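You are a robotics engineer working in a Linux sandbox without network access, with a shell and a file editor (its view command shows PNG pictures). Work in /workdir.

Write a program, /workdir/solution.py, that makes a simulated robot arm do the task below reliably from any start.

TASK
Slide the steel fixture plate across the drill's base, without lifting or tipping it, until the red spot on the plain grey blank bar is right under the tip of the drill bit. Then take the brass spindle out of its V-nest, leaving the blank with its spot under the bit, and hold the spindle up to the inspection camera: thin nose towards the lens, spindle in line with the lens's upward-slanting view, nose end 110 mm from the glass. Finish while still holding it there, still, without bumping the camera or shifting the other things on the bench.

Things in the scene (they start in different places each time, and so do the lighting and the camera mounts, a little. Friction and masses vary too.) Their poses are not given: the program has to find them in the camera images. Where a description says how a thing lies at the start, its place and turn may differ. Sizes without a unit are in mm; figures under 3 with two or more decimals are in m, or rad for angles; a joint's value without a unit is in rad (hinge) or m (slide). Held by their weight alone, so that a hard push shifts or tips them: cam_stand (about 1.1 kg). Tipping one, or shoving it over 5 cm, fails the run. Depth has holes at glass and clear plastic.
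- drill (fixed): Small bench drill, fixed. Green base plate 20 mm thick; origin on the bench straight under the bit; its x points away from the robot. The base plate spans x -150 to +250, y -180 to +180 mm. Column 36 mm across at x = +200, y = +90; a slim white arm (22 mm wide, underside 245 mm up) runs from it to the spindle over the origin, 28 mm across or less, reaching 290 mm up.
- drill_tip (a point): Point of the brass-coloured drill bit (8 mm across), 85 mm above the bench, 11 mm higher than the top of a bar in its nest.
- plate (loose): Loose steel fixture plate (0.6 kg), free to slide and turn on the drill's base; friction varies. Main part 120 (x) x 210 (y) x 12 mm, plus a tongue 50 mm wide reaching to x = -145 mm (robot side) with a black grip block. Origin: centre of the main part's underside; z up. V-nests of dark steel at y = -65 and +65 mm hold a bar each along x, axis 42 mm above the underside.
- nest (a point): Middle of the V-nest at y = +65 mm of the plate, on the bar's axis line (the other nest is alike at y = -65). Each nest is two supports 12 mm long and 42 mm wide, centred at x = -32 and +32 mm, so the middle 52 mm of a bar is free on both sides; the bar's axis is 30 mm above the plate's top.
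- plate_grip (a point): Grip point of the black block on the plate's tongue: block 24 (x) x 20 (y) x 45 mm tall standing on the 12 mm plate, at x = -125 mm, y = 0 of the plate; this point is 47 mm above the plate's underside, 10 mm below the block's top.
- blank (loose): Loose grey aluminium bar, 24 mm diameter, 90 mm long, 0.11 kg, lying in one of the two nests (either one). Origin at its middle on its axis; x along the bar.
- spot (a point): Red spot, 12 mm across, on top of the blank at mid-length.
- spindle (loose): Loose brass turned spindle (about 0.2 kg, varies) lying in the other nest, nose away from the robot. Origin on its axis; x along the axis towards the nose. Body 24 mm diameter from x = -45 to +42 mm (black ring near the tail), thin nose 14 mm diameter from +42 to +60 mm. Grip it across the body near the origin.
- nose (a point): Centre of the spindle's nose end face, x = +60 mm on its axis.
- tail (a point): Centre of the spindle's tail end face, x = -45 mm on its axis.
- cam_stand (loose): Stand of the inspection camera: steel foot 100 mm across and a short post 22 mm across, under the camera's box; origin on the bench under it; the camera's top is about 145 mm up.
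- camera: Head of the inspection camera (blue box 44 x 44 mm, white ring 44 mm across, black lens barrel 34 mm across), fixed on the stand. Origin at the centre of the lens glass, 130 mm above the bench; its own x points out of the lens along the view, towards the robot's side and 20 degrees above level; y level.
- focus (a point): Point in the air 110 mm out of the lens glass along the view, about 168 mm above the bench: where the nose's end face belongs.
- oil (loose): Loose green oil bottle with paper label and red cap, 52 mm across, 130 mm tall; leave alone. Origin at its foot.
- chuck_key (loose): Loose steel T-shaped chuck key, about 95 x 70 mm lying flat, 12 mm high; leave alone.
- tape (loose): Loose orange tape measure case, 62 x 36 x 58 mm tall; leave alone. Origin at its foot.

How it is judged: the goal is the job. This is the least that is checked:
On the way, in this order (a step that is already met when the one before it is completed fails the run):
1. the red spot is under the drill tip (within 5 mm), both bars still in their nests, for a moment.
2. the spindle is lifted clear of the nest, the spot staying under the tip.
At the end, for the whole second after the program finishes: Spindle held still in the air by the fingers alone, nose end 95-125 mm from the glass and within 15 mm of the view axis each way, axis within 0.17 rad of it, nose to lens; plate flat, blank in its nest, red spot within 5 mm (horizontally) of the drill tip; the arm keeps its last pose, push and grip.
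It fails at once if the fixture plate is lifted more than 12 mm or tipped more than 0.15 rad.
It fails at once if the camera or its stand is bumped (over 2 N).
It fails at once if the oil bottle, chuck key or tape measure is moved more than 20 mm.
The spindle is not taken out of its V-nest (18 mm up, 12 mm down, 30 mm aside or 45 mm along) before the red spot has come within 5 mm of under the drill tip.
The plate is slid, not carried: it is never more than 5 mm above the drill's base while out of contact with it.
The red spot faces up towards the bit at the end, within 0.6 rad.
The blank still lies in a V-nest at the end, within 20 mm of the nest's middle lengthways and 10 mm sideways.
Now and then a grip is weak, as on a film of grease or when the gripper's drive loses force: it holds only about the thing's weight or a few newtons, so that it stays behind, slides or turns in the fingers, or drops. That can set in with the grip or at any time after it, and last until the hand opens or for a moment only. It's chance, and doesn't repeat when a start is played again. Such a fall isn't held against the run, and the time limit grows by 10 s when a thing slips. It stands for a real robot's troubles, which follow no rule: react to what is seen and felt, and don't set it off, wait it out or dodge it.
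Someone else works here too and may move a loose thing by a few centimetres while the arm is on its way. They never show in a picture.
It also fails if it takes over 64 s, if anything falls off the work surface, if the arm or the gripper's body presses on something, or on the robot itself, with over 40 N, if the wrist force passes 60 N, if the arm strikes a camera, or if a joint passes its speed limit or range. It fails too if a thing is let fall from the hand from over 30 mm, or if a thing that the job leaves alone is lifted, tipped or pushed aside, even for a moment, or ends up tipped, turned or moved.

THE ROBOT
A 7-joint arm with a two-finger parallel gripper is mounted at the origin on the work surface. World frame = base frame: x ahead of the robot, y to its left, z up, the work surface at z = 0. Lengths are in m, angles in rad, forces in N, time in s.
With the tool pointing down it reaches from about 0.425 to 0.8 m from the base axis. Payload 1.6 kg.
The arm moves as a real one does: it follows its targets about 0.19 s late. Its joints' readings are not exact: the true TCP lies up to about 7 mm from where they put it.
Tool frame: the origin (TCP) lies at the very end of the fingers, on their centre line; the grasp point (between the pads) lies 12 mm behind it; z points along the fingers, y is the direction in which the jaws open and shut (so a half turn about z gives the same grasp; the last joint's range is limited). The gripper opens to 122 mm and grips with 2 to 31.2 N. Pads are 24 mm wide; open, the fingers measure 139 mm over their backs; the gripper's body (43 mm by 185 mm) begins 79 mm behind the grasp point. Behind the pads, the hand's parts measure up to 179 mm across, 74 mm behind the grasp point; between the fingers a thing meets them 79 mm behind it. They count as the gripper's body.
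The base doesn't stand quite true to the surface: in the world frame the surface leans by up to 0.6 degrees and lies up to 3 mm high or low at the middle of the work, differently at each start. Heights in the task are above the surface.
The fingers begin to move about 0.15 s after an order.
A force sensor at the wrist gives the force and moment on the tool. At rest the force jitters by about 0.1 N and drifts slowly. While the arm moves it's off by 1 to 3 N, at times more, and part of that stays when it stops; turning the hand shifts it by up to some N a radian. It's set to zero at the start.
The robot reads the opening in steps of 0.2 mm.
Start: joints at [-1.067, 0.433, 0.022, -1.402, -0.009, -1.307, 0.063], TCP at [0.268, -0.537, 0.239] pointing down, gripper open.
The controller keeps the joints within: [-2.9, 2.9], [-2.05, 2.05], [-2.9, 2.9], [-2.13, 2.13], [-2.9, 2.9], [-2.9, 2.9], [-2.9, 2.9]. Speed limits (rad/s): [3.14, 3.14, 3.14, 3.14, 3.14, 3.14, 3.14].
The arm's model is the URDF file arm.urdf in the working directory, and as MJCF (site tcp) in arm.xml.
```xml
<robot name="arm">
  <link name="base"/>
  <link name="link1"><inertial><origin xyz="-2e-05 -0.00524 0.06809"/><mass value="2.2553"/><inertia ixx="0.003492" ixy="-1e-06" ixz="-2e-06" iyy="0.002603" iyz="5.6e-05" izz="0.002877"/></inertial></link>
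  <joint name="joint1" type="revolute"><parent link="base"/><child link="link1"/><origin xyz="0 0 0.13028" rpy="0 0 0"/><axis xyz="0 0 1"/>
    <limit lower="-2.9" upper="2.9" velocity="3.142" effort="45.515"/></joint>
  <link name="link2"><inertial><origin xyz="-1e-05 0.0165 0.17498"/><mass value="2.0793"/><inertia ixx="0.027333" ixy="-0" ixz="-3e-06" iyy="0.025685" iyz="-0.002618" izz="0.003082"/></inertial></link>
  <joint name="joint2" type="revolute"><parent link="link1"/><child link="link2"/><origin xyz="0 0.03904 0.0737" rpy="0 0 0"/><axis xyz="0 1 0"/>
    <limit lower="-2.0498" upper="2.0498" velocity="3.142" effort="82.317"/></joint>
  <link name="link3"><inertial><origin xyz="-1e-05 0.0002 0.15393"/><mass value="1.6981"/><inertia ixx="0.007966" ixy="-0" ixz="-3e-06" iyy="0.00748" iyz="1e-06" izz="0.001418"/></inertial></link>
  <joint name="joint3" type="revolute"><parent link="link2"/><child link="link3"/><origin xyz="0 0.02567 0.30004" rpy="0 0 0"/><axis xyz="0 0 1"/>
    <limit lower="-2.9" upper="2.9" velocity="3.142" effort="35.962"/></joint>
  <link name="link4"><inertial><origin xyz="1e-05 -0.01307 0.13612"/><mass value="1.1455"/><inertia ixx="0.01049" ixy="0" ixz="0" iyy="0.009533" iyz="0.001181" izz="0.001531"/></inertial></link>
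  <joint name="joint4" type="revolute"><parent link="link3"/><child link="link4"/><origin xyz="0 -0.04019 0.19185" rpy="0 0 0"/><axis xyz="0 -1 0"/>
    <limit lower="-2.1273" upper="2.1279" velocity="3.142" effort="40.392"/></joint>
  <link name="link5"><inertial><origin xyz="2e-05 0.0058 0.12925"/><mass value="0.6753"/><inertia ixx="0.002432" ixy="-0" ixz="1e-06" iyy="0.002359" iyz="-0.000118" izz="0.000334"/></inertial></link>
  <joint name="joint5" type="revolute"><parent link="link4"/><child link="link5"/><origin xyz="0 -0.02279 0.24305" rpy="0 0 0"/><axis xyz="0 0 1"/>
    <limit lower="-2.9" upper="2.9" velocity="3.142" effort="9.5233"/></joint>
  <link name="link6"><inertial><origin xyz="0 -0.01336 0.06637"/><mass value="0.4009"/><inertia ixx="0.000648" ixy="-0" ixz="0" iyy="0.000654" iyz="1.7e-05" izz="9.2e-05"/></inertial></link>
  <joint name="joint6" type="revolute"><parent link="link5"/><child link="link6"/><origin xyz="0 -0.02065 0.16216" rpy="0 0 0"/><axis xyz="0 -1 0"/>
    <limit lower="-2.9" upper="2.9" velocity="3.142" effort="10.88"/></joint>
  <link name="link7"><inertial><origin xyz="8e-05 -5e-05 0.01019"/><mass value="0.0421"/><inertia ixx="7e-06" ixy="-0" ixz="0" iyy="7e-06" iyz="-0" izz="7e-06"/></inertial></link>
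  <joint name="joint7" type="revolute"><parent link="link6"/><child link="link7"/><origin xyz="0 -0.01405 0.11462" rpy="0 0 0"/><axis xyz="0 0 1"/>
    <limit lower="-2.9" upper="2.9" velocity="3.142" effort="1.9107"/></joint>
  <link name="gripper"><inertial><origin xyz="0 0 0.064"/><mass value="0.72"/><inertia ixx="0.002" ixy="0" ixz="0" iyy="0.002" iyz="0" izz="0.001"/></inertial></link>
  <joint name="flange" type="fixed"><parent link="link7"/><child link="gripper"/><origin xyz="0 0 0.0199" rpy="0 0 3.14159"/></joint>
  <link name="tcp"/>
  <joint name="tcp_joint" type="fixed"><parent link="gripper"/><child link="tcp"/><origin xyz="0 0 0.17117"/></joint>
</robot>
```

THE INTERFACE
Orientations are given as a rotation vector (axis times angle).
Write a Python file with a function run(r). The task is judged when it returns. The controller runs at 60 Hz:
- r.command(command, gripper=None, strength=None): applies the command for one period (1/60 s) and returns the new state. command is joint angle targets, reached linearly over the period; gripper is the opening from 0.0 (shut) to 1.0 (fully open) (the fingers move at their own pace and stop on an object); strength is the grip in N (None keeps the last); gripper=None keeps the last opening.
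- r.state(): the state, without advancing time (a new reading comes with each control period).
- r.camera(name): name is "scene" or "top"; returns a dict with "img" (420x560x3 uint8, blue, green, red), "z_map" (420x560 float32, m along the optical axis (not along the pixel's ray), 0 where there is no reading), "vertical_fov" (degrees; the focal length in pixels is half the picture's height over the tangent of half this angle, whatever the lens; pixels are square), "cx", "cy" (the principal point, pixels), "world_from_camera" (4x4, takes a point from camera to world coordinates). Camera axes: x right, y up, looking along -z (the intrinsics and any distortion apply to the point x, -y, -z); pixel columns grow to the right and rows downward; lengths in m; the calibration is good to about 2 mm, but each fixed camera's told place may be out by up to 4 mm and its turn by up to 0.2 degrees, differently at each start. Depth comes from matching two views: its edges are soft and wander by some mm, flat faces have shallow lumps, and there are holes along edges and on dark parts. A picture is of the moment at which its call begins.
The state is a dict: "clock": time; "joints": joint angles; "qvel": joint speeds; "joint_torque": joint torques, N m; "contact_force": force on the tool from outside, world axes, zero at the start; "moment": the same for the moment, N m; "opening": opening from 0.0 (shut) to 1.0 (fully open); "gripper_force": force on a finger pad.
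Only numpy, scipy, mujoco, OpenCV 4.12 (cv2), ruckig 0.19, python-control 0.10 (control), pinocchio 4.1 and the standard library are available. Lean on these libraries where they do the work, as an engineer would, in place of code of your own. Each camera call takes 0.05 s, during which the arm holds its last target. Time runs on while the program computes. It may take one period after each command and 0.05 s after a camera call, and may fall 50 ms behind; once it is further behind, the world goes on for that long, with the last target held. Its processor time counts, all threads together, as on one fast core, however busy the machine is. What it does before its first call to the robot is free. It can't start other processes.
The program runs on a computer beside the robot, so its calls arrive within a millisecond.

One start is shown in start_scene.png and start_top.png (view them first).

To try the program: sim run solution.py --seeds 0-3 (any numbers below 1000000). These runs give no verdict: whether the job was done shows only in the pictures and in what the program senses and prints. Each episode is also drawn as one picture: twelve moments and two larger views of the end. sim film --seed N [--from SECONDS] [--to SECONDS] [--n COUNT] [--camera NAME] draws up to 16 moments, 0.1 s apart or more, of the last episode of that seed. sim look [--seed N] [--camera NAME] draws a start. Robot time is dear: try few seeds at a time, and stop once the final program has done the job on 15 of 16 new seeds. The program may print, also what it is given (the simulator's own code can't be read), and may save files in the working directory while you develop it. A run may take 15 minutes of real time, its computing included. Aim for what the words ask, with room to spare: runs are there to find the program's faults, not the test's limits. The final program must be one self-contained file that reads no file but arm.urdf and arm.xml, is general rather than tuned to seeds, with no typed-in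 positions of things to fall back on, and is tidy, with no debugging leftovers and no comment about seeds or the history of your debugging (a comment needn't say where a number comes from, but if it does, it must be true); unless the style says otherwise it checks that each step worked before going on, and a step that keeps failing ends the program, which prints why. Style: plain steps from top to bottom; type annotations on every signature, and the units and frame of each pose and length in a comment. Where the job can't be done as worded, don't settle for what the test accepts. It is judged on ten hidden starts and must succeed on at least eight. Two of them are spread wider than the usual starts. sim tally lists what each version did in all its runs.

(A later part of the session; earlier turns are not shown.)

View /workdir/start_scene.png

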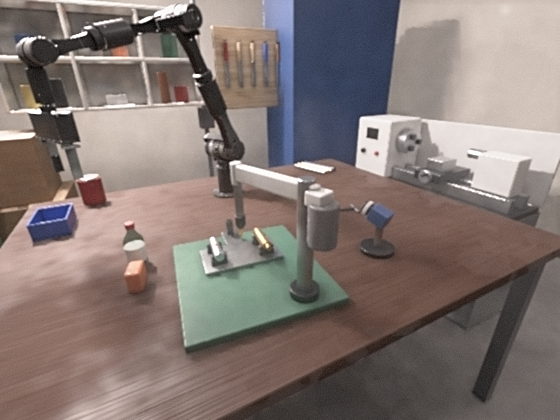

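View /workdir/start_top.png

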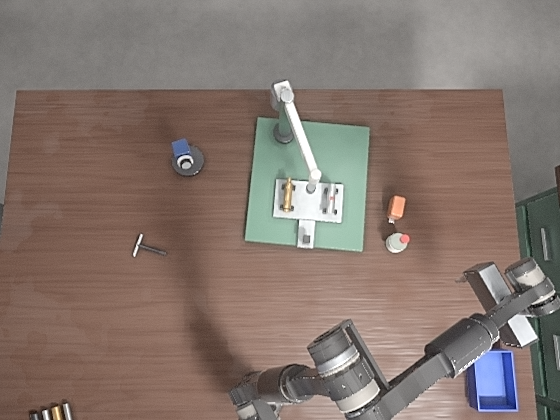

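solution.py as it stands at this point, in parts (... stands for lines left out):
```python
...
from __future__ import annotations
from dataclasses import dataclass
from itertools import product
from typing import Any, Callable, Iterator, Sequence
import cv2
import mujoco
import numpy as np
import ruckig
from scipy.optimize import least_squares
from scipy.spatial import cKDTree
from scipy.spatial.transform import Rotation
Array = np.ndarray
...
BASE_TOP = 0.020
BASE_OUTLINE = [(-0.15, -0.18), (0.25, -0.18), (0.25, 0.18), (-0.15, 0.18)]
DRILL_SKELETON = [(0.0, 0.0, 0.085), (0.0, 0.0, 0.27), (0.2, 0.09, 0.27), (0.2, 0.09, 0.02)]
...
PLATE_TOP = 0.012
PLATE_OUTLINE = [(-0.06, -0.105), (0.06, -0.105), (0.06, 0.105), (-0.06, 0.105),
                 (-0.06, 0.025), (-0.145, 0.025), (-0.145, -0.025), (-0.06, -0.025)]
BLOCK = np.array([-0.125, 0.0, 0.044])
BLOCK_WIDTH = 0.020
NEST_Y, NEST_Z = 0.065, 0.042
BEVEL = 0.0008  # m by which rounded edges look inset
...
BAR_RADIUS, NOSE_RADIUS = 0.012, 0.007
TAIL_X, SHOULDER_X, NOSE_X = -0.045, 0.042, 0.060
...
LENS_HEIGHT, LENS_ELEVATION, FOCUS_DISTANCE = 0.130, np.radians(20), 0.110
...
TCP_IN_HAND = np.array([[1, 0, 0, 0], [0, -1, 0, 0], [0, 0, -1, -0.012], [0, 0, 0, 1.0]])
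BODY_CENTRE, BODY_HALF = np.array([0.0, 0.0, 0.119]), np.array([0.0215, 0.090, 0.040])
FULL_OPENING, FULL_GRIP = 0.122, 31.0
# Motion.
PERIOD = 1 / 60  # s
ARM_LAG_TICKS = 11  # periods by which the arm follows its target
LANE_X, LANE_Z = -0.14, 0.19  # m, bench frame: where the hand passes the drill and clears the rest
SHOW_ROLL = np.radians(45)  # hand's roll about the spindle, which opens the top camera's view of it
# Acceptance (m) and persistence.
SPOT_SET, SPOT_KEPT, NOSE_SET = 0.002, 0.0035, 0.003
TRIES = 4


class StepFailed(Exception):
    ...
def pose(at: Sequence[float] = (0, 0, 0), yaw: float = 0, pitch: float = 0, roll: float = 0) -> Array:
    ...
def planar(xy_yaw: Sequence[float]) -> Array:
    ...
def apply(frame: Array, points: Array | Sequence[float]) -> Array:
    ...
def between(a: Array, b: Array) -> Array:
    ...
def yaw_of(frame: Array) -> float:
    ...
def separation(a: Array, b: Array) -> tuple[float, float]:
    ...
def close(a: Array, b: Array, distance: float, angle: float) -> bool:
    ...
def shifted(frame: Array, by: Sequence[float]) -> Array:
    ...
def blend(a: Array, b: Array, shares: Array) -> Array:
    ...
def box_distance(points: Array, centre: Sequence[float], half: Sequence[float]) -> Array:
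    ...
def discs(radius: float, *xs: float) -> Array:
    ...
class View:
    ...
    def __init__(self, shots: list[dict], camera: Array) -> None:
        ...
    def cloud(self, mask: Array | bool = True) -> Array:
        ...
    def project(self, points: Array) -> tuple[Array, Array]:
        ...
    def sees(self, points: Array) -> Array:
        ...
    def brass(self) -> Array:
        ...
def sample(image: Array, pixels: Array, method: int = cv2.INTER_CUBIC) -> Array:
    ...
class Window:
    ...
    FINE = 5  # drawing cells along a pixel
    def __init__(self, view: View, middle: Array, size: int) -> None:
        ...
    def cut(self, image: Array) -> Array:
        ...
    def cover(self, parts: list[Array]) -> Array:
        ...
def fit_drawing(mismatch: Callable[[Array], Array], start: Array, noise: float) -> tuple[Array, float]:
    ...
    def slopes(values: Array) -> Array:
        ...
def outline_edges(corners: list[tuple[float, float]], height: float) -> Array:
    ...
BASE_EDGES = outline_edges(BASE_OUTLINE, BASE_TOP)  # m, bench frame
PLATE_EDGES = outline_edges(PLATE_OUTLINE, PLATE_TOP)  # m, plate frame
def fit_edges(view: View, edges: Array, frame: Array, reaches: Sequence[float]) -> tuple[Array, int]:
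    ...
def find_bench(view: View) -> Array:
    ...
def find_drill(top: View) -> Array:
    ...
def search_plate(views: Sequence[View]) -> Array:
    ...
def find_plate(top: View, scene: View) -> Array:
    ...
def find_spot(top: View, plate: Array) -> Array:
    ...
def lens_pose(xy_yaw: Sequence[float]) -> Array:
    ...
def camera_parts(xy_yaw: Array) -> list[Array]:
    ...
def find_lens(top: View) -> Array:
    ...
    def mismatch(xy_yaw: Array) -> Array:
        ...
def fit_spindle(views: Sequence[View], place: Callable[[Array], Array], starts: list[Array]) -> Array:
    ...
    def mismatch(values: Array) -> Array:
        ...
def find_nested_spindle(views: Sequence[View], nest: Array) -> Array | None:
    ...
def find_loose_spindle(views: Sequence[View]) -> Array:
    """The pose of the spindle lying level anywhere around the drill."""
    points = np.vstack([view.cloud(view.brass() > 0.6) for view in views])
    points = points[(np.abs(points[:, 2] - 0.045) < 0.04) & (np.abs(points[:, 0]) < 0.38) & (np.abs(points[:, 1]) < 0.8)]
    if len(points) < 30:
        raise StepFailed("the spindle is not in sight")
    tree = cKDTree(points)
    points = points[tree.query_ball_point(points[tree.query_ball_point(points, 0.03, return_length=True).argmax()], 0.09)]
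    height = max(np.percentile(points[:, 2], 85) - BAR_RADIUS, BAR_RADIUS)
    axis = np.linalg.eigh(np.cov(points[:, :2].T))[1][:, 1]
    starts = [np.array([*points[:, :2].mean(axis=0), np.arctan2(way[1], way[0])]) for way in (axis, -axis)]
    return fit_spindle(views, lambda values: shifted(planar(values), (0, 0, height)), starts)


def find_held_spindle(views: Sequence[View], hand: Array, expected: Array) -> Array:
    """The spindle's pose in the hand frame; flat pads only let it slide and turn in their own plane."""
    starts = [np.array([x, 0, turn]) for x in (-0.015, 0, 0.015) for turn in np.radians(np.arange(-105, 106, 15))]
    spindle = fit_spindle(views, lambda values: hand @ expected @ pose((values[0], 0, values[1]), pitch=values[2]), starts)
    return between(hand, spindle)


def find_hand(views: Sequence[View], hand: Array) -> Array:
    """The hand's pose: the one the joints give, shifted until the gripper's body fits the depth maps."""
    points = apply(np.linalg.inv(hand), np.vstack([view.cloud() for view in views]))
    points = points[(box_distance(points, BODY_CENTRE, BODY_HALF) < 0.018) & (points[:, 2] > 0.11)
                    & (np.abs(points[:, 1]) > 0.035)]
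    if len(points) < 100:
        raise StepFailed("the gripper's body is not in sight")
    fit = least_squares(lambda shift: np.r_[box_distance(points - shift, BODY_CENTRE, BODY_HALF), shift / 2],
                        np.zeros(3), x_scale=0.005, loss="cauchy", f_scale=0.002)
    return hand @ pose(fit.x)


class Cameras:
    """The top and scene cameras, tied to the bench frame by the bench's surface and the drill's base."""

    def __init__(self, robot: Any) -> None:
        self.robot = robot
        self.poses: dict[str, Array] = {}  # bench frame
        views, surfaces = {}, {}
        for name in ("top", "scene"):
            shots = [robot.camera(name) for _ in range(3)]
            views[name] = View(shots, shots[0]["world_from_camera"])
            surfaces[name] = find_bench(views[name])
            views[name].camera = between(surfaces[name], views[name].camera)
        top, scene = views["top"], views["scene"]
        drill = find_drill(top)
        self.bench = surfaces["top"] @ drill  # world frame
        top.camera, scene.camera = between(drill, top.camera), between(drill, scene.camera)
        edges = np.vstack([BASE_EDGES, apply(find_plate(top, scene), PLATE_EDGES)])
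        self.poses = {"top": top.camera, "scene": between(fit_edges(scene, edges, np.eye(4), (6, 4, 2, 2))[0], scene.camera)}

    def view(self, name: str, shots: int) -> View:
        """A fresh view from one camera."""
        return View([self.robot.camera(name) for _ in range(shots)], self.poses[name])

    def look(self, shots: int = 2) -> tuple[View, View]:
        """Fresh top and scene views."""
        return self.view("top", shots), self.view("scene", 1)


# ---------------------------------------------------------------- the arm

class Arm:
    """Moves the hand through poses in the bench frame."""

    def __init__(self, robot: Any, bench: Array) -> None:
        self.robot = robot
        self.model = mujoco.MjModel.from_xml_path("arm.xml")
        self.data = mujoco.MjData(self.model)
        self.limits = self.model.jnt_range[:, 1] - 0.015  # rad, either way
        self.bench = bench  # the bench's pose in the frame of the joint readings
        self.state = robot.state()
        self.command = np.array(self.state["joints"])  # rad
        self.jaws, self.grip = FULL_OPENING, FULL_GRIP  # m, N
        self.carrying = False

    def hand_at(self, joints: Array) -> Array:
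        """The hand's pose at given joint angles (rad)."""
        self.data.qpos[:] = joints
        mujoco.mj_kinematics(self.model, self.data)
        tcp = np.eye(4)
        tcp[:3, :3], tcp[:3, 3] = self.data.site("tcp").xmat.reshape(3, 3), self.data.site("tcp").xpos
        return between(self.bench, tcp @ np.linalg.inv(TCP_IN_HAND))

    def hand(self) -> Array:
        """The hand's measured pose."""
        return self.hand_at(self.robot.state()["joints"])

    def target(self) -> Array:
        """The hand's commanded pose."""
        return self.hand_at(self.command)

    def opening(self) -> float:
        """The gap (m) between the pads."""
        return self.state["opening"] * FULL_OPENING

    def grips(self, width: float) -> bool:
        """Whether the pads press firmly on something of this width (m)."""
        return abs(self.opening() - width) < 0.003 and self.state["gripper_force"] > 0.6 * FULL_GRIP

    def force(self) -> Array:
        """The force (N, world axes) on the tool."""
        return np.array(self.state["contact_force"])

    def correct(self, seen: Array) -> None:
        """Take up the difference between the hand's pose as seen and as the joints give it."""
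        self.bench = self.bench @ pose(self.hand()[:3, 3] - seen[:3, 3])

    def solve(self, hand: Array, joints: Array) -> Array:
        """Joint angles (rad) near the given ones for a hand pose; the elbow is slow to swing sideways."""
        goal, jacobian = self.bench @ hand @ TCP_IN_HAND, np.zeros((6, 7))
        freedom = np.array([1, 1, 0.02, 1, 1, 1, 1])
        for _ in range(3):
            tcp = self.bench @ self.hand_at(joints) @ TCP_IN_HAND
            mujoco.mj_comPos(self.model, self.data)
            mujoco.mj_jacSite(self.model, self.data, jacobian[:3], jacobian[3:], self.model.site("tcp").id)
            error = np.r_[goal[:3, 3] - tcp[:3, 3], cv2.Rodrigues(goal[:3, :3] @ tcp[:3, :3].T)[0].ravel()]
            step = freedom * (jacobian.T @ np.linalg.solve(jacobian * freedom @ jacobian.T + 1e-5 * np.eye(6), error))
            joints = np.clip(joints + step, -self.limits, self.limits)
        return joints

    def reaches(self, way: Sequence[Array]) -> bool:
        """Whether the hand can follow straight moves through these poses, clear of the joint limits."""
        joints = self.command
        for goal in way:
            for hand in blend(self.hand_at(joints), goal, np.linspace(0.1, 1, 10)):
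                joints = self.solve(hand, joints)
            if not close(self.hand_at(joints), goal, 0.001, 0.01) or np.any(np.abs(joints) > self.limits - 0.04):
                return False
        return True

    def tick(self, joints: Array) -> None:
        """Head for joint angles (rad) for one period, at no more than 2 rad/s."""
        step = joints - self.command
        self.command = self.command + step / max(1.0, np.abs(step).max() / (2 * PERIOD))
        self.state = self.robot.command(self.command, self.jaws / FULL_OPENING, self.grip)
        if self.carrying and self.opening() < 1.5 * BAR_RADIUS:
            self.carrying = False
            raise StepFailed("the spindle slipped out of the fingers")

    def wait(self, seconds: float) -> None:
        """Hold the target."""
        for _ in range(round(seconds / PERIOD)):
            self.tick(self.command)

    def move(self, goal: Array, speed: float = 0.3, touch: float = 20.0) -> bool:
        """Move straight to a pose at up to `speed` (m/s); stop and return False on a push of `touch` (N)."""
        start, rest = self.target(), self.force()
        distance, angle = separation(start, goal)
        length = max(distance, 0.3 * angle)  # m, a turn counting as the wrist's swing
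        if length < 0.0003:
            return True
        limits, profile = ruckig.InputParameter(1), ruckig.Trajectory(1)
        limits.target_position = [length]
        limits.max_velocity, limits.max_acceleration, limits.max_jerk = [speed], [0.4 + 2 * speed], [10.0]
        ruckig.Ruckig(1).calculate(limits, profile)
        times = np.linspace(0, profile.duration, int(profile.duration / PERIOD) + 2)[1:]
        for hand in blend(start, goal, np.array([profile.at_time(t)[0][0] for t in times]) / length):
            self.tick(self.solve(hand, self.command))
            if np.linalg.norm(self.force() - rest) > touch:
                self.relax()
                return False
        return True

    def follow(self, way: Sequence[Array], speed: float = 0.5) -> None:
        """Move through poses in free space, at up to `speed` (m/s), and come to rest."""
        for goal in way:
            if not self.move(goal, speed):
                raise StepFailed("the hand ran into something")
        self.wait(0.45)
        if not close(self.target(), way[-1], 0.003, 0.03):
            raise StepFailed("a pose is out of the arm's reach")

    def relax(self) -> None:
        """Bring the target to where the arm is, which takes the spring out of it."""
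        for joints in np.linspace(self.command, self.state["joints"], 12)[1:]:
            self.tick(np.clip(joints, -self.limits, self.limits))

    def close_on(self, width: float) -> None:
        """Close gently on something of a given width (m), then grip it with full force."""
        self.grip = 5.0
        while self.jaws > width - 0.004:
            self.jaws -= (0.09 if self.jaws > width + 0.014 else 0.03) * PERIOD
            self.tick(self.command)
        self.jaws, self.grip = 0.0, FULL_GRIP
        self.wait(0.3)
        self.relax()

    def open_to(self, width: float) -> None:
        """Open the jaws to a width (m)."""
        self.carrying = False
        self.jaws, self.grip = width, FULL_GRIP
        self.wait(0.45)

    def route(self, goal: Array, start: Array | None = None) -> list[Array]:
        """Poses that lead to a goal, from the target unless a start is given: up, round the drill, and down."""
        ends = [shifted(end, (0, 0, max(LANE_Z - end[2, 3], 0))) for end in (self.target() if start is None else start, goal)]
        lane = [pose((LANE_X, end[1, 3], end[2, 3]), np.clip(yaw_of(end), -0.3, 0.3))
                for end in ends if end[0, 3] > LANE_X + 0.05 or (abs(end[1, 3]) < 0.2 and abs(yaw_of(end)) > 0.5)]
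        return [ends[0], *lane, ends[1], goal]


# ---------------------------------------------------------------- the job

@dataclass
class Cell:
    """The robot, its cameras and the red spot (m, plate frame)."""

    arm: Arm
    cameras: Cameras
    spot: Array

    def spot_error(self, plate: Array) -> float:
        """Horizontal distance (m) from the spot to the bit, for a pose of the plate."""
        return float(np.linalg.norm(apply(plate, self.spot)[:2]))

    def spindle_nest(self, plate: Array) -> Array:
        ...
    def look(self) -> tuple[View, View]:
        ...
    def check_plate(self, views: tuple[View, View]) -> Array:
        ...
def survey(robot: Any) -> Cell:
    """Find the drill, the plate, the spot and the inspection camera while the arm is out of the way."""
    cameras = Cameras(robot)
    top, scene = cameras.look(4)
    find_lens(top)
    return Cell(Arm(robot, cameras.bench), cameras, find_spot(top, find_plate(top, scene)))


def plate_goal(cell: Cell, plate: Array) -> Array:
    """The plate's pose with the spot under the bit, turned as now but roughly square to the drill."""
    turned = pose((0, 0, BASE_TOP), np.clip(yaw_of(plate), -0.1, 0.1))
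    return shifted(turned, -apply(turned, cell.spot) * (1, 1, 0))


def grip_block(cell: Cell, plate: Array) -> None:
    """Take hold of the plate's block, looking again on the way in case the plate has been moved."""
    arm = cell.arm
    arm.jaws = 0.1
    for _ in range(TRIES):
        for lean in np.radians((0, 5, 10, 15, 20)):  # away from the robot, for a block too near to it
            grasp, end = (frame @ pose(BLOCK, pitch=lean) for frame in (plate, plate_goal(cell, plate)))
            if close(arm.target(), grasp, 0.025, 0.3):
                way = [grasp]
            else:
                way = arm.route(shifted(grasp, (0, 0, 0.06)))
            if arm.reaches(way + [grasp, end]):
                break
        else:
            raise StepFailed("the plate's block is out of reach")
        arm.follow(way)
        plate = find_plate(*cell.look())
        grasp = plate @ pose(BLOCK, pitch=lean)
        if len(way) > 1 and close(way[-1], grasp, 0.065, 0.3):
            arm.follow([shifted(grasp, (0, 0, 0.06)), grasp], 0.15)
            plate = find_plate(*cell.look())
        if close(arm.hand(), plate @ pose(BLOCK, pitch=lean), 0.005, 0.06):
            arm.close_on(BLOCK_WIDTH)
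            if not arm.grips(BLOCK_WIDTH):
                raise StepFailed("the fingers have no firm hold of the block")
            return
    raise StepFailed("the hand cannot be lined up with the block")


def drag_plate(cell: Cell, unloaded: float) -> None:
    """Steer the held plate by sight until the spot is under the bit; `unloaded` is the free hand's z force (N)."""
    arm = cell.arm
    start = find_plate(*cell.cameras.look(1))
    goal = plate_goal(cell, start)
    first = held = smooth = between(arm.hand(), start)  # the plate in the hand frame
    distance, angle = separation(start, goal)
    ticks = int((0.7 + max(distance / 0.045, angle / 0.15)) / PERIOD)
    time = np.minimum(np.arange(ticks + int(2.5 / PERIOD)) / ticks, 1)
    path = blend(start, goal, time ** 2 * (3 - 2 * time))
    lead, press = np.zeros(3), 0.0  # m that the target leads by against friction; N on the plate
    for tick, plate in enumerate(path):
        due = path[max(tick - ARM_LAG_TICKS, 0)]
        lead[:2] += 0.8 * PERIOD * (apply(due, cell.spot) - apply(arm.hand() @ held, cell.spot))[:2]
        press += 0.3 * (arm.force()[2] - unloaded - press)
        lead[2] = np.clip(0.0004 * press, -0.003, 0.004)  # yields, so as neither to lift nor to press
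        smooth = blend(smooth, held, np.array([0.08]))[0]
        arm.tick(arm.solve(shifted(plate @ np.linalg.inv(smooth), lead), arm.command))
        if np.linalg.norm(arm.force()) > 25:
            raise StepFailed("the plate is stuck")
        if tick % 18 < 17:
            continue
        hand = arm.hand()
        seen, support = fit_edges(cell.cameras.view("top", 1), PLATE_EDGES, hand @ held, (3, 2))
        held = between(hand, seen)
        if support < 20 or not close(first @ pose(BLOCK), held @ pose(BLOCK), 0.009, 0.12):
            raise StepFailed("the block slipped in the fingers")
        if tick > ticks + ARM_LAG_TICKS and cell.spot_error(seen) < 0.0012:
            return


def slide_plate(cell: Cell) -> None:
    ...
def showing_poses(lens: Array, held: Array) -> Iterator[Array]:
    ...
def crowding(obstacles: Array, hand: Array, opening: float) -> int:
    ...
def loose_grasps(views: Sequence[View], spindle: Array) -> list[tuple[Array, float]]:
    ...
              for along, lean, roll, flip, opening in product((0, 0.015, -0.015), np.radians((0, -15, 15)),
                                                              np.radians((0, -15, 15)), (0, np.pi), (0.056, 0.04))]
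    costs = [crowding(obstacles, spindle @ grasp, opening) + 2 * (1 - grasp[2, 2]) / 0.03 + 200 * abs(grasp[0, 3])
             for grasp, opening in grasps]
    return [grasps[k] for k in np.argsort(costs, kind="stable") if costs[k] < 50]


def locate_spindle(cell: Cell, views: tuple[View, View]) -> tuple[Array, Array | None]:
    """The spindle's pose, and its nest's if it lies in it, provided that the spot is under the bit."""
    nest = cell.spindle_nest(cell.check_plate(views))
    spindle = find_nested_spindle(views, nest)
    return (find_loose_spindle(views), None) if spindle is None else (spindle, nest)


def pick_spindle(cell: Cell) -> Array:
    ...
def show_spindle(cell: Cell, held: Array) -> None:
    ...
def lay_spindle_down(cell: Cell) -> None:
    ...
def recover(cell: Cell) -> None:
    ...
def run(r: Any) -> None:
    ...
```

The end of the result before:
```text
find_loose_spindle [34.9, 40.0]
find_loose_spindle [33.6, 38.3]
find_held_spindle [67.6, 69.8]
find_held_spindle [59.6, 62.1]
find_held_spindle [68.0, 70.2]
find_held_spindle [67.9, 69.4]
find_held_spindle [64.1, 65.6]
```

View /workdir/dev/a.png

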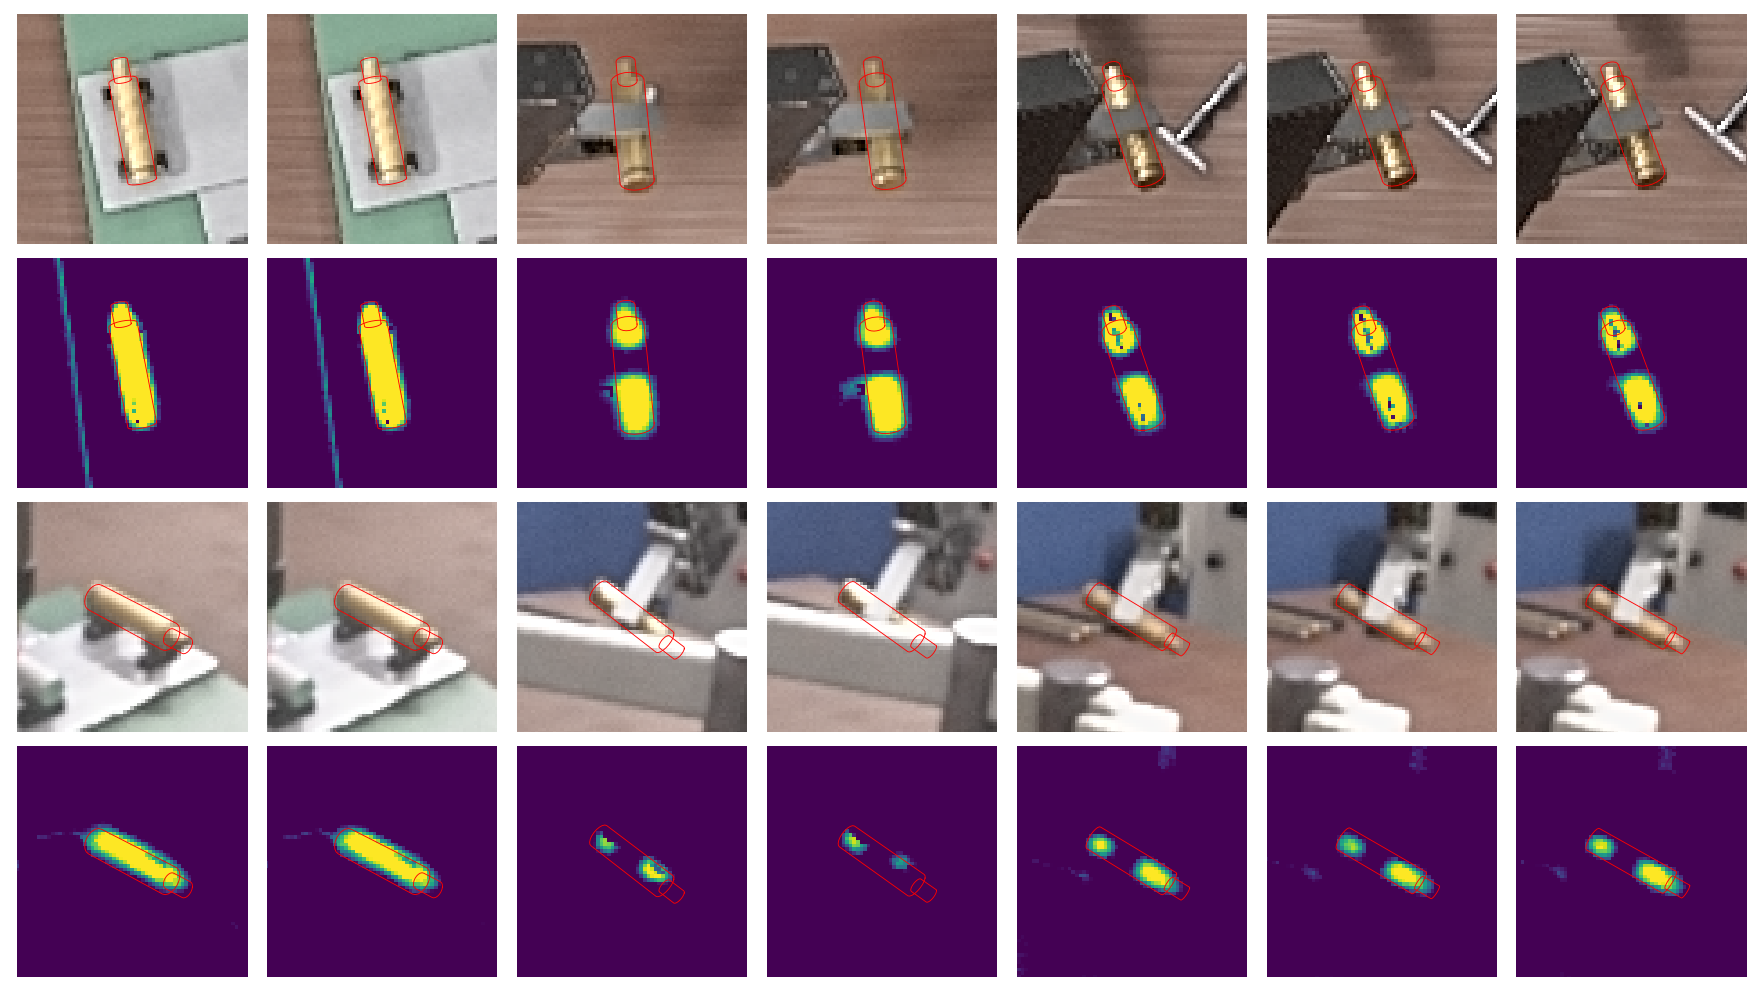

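```bash
cd /workdir; python - <<'E'
s=open('solution.py').read()
def between_(a,b,new):
    global s
    i=s.index(a);j=s.index(b,i) if b else len(s);s=s[:i]+new+s[j:]
between_('    def close_on','    def open_to','''    def close_on(self, width: float) -> None:
        """Close gently on something of a given width (m) and grip it; take a fresh grip if it feels weak."""
        for _ in range(TRIES):
            self.grip = 5.0
            while self.jaws > width - 0.004:
                self.jaws -= (0.12 if self.jaws > width + 0.014 else 0.03) * PERIOD
                self.tick(self.command)
            self.jaws, self.grip = 0.0, FULL_GRIP
            self.wait(0.3)
            self.relax()
            if self.grips(width):
                return
            if abs(self.opening() - width) > 0.003:
                raise StepFailed(f"the fingers closed to {1000 * self.opening():.0f} mm, not {1000 * width:.0f} mm")
            print("the grip is weak; gripping again")
            self.open_to(width + 0.024)
        raise StepFailed("the grip stays weak")

''')
between_('    def route','# ---------------------------------------------------------------- the job','''
def route(start: Array, goal: Array) -> list[Array]:
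    """Hand poses that lead from a start to a goal: up, round the drill by the lane if need be, and down."""
    ends = [shifted(end, (0, 0, max(LANE_Z - end[2, 3], 0))) for end in (start, goal)]
    if close(*ends, 0.04, 0.3):
        return [shifted(start, (0, 0, max(goal[2, 3] - start[2, 3], 0))), goal]
    lane = [pose((LANE_X, end[1, 3], end[2, 3]), np.clip(yaw_of(end), -0.3, 0.3))
            for end in ends if end[0, 3] > LANE_X + 0.05 or (abs(end[1, 3]) < 0.2 and abs(yaw_of(end)) > 0.5)]
    return [ends[0], *lane, ends[1], goal]


''')
s=s.replace('''    """The robot, its cameras and the red spot (m, plate frame)."""

    arm: Arm
    cameras: Cameras
    spot: Array
''','''    """The robot, its cameras and what is known of the work."""

    arm: Arm
    cameras: Cameras
    spot: Array  # m, plate frame
    lens: Array  # pose, as last seen
    held: Array  # the spindle's pose in the hand frame, while it is carried
''')
s=s.replace('''    find_lens(top)
    return Cell(Arm(robot, cameras.bench), cameras, find_spot(top, find_plate(top, scene)))''','''    return Cell(Arm(robot, cameras.bench), cameras, find_spot(top, find_plate(top, scene)), find_lens(top), np.eye(4))''')
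between_('def grip_block','def drag_plate','''def block_grasp(cell: Cell, plate: Array) -> Array:
    """The hand's pose on the block: upright, or leaning away from the robot if the block is too near to it."""
    for lean in np.radians((0, 5, 10, 15, 20)):
        grasp, end = (frame @ pose(BLOCK, pitch=lean) for frame in (plate, plate_goal(cell, plate)))
        if cell.arm.reaches([shifted(grasp, HOVER), grasp, end]):
            return grasp
    raise StepFailed("the plate's block is out of reach")


def grip_block(cell: Cell, plate: Array) -> None:
    """Take hold of the plate's block, looking again on the way in case the plate has been moved."""
    arm = cell.arm
    arm.jaws = 0.09
    grasp = block_grasp(cell, plate)
    for _ in range(TRIES):
        if not close(arm.target(), grasp, 0.015, 0.2):
            arm.follow(route(arm.target(), shifted(grasp, HOVER)))
            grasp = block_grasp(cell, find_plate(*cell.look()))
            arm.move(shifted(grasp, HOVER))
        arm.follow([grasp], 0.12)
        grasp = block_grasp(cell, find_plate(*cell.look()))
        if close(arm.hand(), grasp, 0.005, 0.1):
            arm.close_on(BLOCK_WIDTH)
            return
    raise StepFailed("the hand cannot be lined up with the block")


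''')
s=s.replace("SHOW_ROLL =","HOVER = (0.0, 0.0, 0.055)  # m, bench frame: from a grasp to where the hand stops to look\nSHOW_ROLL =")
between_('def locate_spindle',None,'''def way_to_show(cell: Cell, start: Array, held: Array, before: Sequence[Array] = ()) -> list[Array] | None:
    """Hand poses from a start to just short of the focus, if the arm can go on there after the poses `before`."""
    for hand in showing_poses(cell.lens, held):
        way = route(start, shifted(hand, 0.015 * cell.lens[:3, 0]))
        if cell.arm.reaches([*before, *way, hand]):
            return way
    return None


def choose_grasp(cell: Cell, spindle: Array, grasps: list[tuple[Array, float]]) -> tuple[Array, float]:
    """The first grasp (pose in the spindle's frame, opening in m) that reaches both the spindle and the focus."""
    for grasp, opening in grasps[:40]:
        hand = spindle @ grasp
        approach = route(cell.arm.target(), shifted(hand, HOVER)) + [hand]
        if cell.arm.reaches(approach) and way_to_show(cell, hand, np.linalg.inv(grasp), approach):
            return grasp, opening
    raise StepFailed("the spindle lies where the hand cannot get at it")


def pick_spindle(cell: Cell) -> None:
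    """Step 2: grip the spindle where it lies and lift it, the spot staying under the bit."""
    arm = cell.arm
    views = cell.cameras.look()
    nest = cell.spindle_nest(cell.check_plate(views))
    spindle = find_nested_spindle(views, nest)
    nested = spindle is not None
    if nested:  # near its centre of mass but between the supports, leaning away from the drill
        along = np.clip(0.002, *(between(spindle, nest)[0, 3] + np.array([-0.005, 0.005])))
        grasps = [(pose((along, 0, -0.002), pitch=lean), 0.056) for lean in np.radians((-15, -10, -5, 0))]
    else:
        spindle = find_loose_spindle(views)
        grasps = loose_grasps(views, spindle)
    grasp, arm.jaws = choose_grasp(cell, spindle, grasps)

    arm.follow(route(arm.target(), shifted(spindle @ grasp, HOVER)))
    views = cell.look()
    if nested:
        spindle = cell.spindle_nest(cell.check_plate(views)) @ between(nest, spindle)
    else:
        spindle = follow_spindle(views, spindle)
    arm.move(shifted(spindle @ grasp, HOVER))
    if not arm.move(spindle @ grasp, 0.08, touch=6.0):
        arm.move(shifted(arm.target(), (0, 0, 0.002)))
    arm.wait(0.35)
    if not close(arm.hand(), spindle @ grasp, 0.01, 0.1):
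        raise StepFailed("the fingers met something on the way down to the spindle")
    cell.check_plate(cell.cameras.look(1))

    arm.close_on(2 * BAR_RADIUS)
    arm.carrying, cell.held = True, np.linalg.inv(grasp)
    arm.follow([shifted(arm.target(), (0, 0, 0.025))], 0.05)


def show_spindle(cell: Cell) -> None:
    """Step 3: bring the nose to the focus, and correct until it is seen to stay there."""
    arm, gripped = cell.arm, cell.held
    way = way_to_show(cell, arm.target(), gripped)
    if way is None:
        raise StepFailed("the inspection camera is out of reach with this grip")
    arm.follow(way, 0.3)
    for _ in range(2 * TRIES):
        views = cell.look()
        before, cell.held = cell.held, find_held_spindle(views, arm.hand(), gripped)
        if not (close(gripped, cell.held, 0.03, 0.5) and arm.grips(2 * BAR_RADIUS)):
            raise StepFailed("the spindle is no longer held properly")
        cell.check_plate(views)
        cell.lens = find_lens(views[0])
        spindle = between(cell.lens, arm.hand() @ cell.held)  # lens frame
        miss = np.linalg.norm(apply(spindle, (NOSE_X, 0, 0)) - (FOCUS_DISTANCE, 0, 0))  # m
        skew = np.arccos(-spindle[0, 0])  # rad
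        if miss < NOSE_SET and skew < 0.05 and close(before, cell.held, 0.003, 0.05):
            print(f"the nose is {1000 * miss:.1f} mm from the focus and the axis {skew:.3f} rad off the view")
            return
        hand = next((hand for hand in showing_poses(cell.lens, cell.held) if arm.reaches([hand])), None)
        if hand is None:
            raise StepFailed("the focus is out of reach with this grip")
        arm.follow([hand], 0.1)
    raise StepFailed("the spindle does not stay at the focus")


def lay_spindle_down(cell: Cell) -> None:
    """Lay the held spindle on the free side of the drill's base, however it has turned in the fingers."""
    arm = cell.arm
    rest = pose((-0.07, np.sign(cell.spot[1]) * 0.125, BASE_TOP + BAR_RADIUS + 0.002))  # the hand's pose
    lower = min((apply(cell.held, (x, 0, 0)) for x in (TAIL_X, NOSE_X)), key=lambda end: end[2])  # m, hand frame
    length, side = np.linalg.norm(lower), np.copysign(1, lower[0])
    slope = max(np.arcsin(-lower[2] / length), 0)
    # The lower end lands first, and the spindle pivots on it between loosened fingers.
    arc = [shifted(rest, (side * length * (1 - np.cos(angle)), 0, length * np.sin(angle)))
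           for angle in np.linspace(slope, 0, 2 + int(slope / 0.3))]
    arm.follow(route(arm.target(), shifted(arc[0], (0, 0, 0.03))), 0.3)
    arm.move(arc[0], 0.06, touch=4.0)
    arm.grip = 4.0
    for hand in arc[1:]:
        arm.move(hand, 0.06, touch=12.0)
    arm.wait(0.4)


def spindle_rests_in_sight(cell: Cell) -> bool:
    """Whether the spindle is in its nest, or comes to rest somewhere in the top camera's full view."""
    before = None
    for _ in range(2 * TRIES):
        views = cell.cameras.look(1)
        try:
            if find_nested_spindle(views, cell.spindle_nest(find_plate(*views))) is not None:
                return True
            spindle = find_loose_spindle(views)
        except StepFailed:
            return False
        if before is not None and np.linalg.norm(spindle[:3, 3] - before[:3, 3]) < 0.003:
            return bool(views[0].sees(apply(spindle, np.linspace((TAIL_X, 0, 0), (NOSE_X, 0, 0), 8))).all())
        before = spindle
        cell.arm.wait(0.3)
    return False


def recover(cell: Cell) -> None:
    """Free the hand and take it to where the cameras can see the spindle at rest."""
    arm = cell.arm
    if arm.carrying:
        try:
            lay_spindle_down(cell)
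        except StepFailed as trouble:
            print(f"laying the spindle down: {trouble}")
            if arm.carrying:
                raise
    arm.open_to(0.05)
    here = arm.target()
    side = np.copysign(1, here[1, 3])
    lookouts = [shifted(here, (0, 0, max(0.12 - here[2, 3], 0))),
                *(pose((LANE_X - 0.04, y, LANE_Z)) for y in (-side * 0.12, side * 0.35, -side * 0.35))]
    for lookout in lookouts:
        arm.follow(route(arm.target(), lookout))
        if spindle_rests_in_sight(cell):
            return
    find_loose_spindle(cell.cameras.look())  # a part of it in sight will have to do


def run(r: Any) -> None:
    """Do the job, starting over from the plate if the spindle slips or the plate is disturbed."""
    cv2.setNumThreads(1)
    try:
        cell = survey(r)
        for _ in range(TRIES):
            slide_plate(cell)
            try:
                pick_spindle(cell)
                show_spindle(cell)
                print("done")
                return
            except StepFailed as trouble:
                print(f"handling the spindle: {trouble}")
            recover(cell)
        raise StepFailed("the spindle could not be held at the focus")
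    except StepFailed as trouble:
        print(f"stopped: {trouble}")
''')
s=s.replace('''def find_held_spindle(''','''def follow_spindle(views: Sequence[View], spindle: Array) -> Array:
    """The pose of a loose spindle near where it was last seen, or that pose if the hand now hides it."""
    try:
        return fit_spindle(views, lambda values: spindle @ planar(values),
                           [np.array([0, y, 0]) for y in (0, -0.02, 0.02)])
    except StepFailed:
        return spindle


def find_held_spindle(''')
s=s.replace('''    height = max(np.percentile(points[:, 2], 85) - BAR_RADIUS, BAR_RADIUS)
''','''    middle = points[np.argsort(np.linalg.norm(points - points.mean(axis=0), axis=1))[:len(points) // 2]]
    height = max(np.percentile(middle[:, 2], 85) - BAR_RADIUS, BAR_RADIUS)
''')
open('solution.py','w').write(s)
E
cat > dev/inj.txt <<'E'
def _drop_at(delay):
    st={'done':False}
    def arm_(p,a):
        if st['done']:return
        st['done']=True;t0=p.state()['clock']
        p.hook=lambda g,s:((.27,s) if delay<p.state()['clock']-t0<delay+.2 else (g,s))
    return arm_
E
(cat solution.py dev/wrap.txt dev/inj.txt; echo "INJECT['show_spindle']=_drop_at(2.2)") > dev/w.py; sim run dev/w.py --seeds 2
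(cat solution.py dev/wrap.txt dev/inj.txt; echo "INJECT['show_spindle']=_drop_at(3.6)") > dev/w.py; sim run dev/w.py --seeds 4
(cat solution.py dev/wrap.txt dev/inj.txt; echo "INJECT['show_spindle']=_drop_at(0.35)") > dev/w.py; sim run dev/w.py --seeds 5
```

```text
seed 2: ran (33.35 s, 5.55 s of it while the program computed)
  peaks (forces smoothed over 0.04 s; joint_speed as a share of its limit): {'wrist_N': 5.48, 'joint_speed': 0.36}
  printed:
    [0.0-1.0] survey (array([ 579.7, -105.2,    3.9,   -4. ,   -0.2,    0.4]), array([ -1.8, -65. ,  54. ]))
    [1.3-7.6] grip_block 
    [7.6-10.3] drag_plate 
    the spot is 0.7 mm from under the bit
    [11.1-19.1] pick_spindle 
    handling the spindle: the spindle slipped out of the fingers
    [22.9-23.0] find_loose_spindle [-159.5  194.    13.     7.2    0.     0. ]
    [23.6-23.7] find_loose_spindle [-159.   194.    13.4    7.5    0.     0. ]
    [21.8-23.7] recover 
    [24.3-24.4] find_loose_spindle [-158.9  194.    13.1    7.3    0.     0. ]
    handling the spindle: the spindle lies where the hand cannot get at it
    [25.7-25.8] find_loose_spindle [-160.   194.    12.2    7.8    0.     0. ]
    [26.4-26.5] find_loose_spindle [-159.5  194.2   12.4    7.2    0.     0. ]
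    [24.5-26.5] recover 
    [27.1-27.2] find_loose_spindle [-160.4  193.9   13.2    7.5    0.     0. ]
    handling the spindle: the spindle lies where the hand cannot get at it
    [28.5-28.6] find_loose_spindle [-158.8  194.    14.1    7.5    0.     0. ]
    [29.2-29.3] find_loose_spindle [-159.1  193.8   14.4    7.4    0.     0. ]
    [27.3-29.3] recover 
    [29.9-29.9] find_loose_spindle [-160.1  194.1   12.     7.7    0.     0. ]
    handling the spindle: the spindle lies where the hand cannot get at it
    [31.2-31.3] find_loose_spindle [-159.   194.    12.7    7.2    0.     0. ]
    [31.9-32.0] find_loose_spindle [-160.6  194.1   12.     7.4    0.     0. ]
    [30.0-32.0] recover 
    stopped: the spindle could not be held at the focus
    tag 5796
seed 2 drawn, picture: /workdir/pics/film_14_2.png
1 run
seed 4: ran (26.64 s, 2.56 s of it while the program computed)
  peaks (forces smoothed over 0.04 s; joint_speed as a share of its limit): {'wrist_N': 5.66, 'joint_speed': 0.33}
  printed:
    [0.0-1.0] survey (array([ 617.6, -161.1,   -1.1,   -8.2,    0.4,   -0.2]), array([  3.1, -65. ,  54. ]))
    [1.3-7.5] grip_block 
    [7.5-10.9] drag_plate 
    the spot is 0.4 mm from under the bit
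    [11.8-19.7] pick_spindle 
    [23.5-23.6] find_held_spindle [-1.1 -0.   1.9 -0.  16.3  0. ]
    [24.8-24.9] find_held_spindle [-1.7 -0.   2.2 -0.  16.  -0. ]
    the nose is 1.7 mm from the focus and the axis 0.012 rad off the view
    [19.7-25.1] show_spindle ('spot', 0.6, array([ 0.8,  0.5,  0. , -1.6, -0.6, -1.5,  0.6]), 'offset', array([ 4.3, -4.1, -1.6]))
    done
    tag 6176
seed 4 drawn, picture: /workdir/pics/film_15_4.png
1 run
seed 5: ran (34.87 s, 3.38 s of it while the program computed)
  peaks (forces smoothed over 0.04 s; joint_speed as a share of its limit): {'wrist_N': 2.9, 'joint_speed': 0.36}
  printed:
    [0.0-1.0] survey (array([577.5,  -2.5,   0.9,  -0. ,   0. ,   0.5]), array([ -3.2, -65. ,  54. ]))
    [1.3-7.7] grip_block 
    [7.7-11.0] drag_plate 
    the spot is 0.3 mm from under the bit
    [11.9-20.0] pick_spindle 
    handling the spindle: the spindle slipped out of the fingers
    [20.8-22.0] recover 
    [22.2-27.8] pick_spindle 
    [31.7-31.7] find_held_spindle [-5.1 -0.   3.3 -0.  15.   0. ]
    [33.0-33.1] find_held_spindle [-4.9  0.   4.9 -0.  15.6 -0. ]
    the nose is 1.1 mm from the focus and the axis 0.010 rad off the view
    [27.8-33.3] show_spindle ('spot', 1.1, array([ 0.9,  0.5,  0. , -1.7, -0.7, -1.4,  0.5]), 'offset', array([ 5.3, -4.9,  3.1]))
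    done
    tag 5775
seed 5 drawn, picture: /workdir/pics/film_16_5.png
1 run
```

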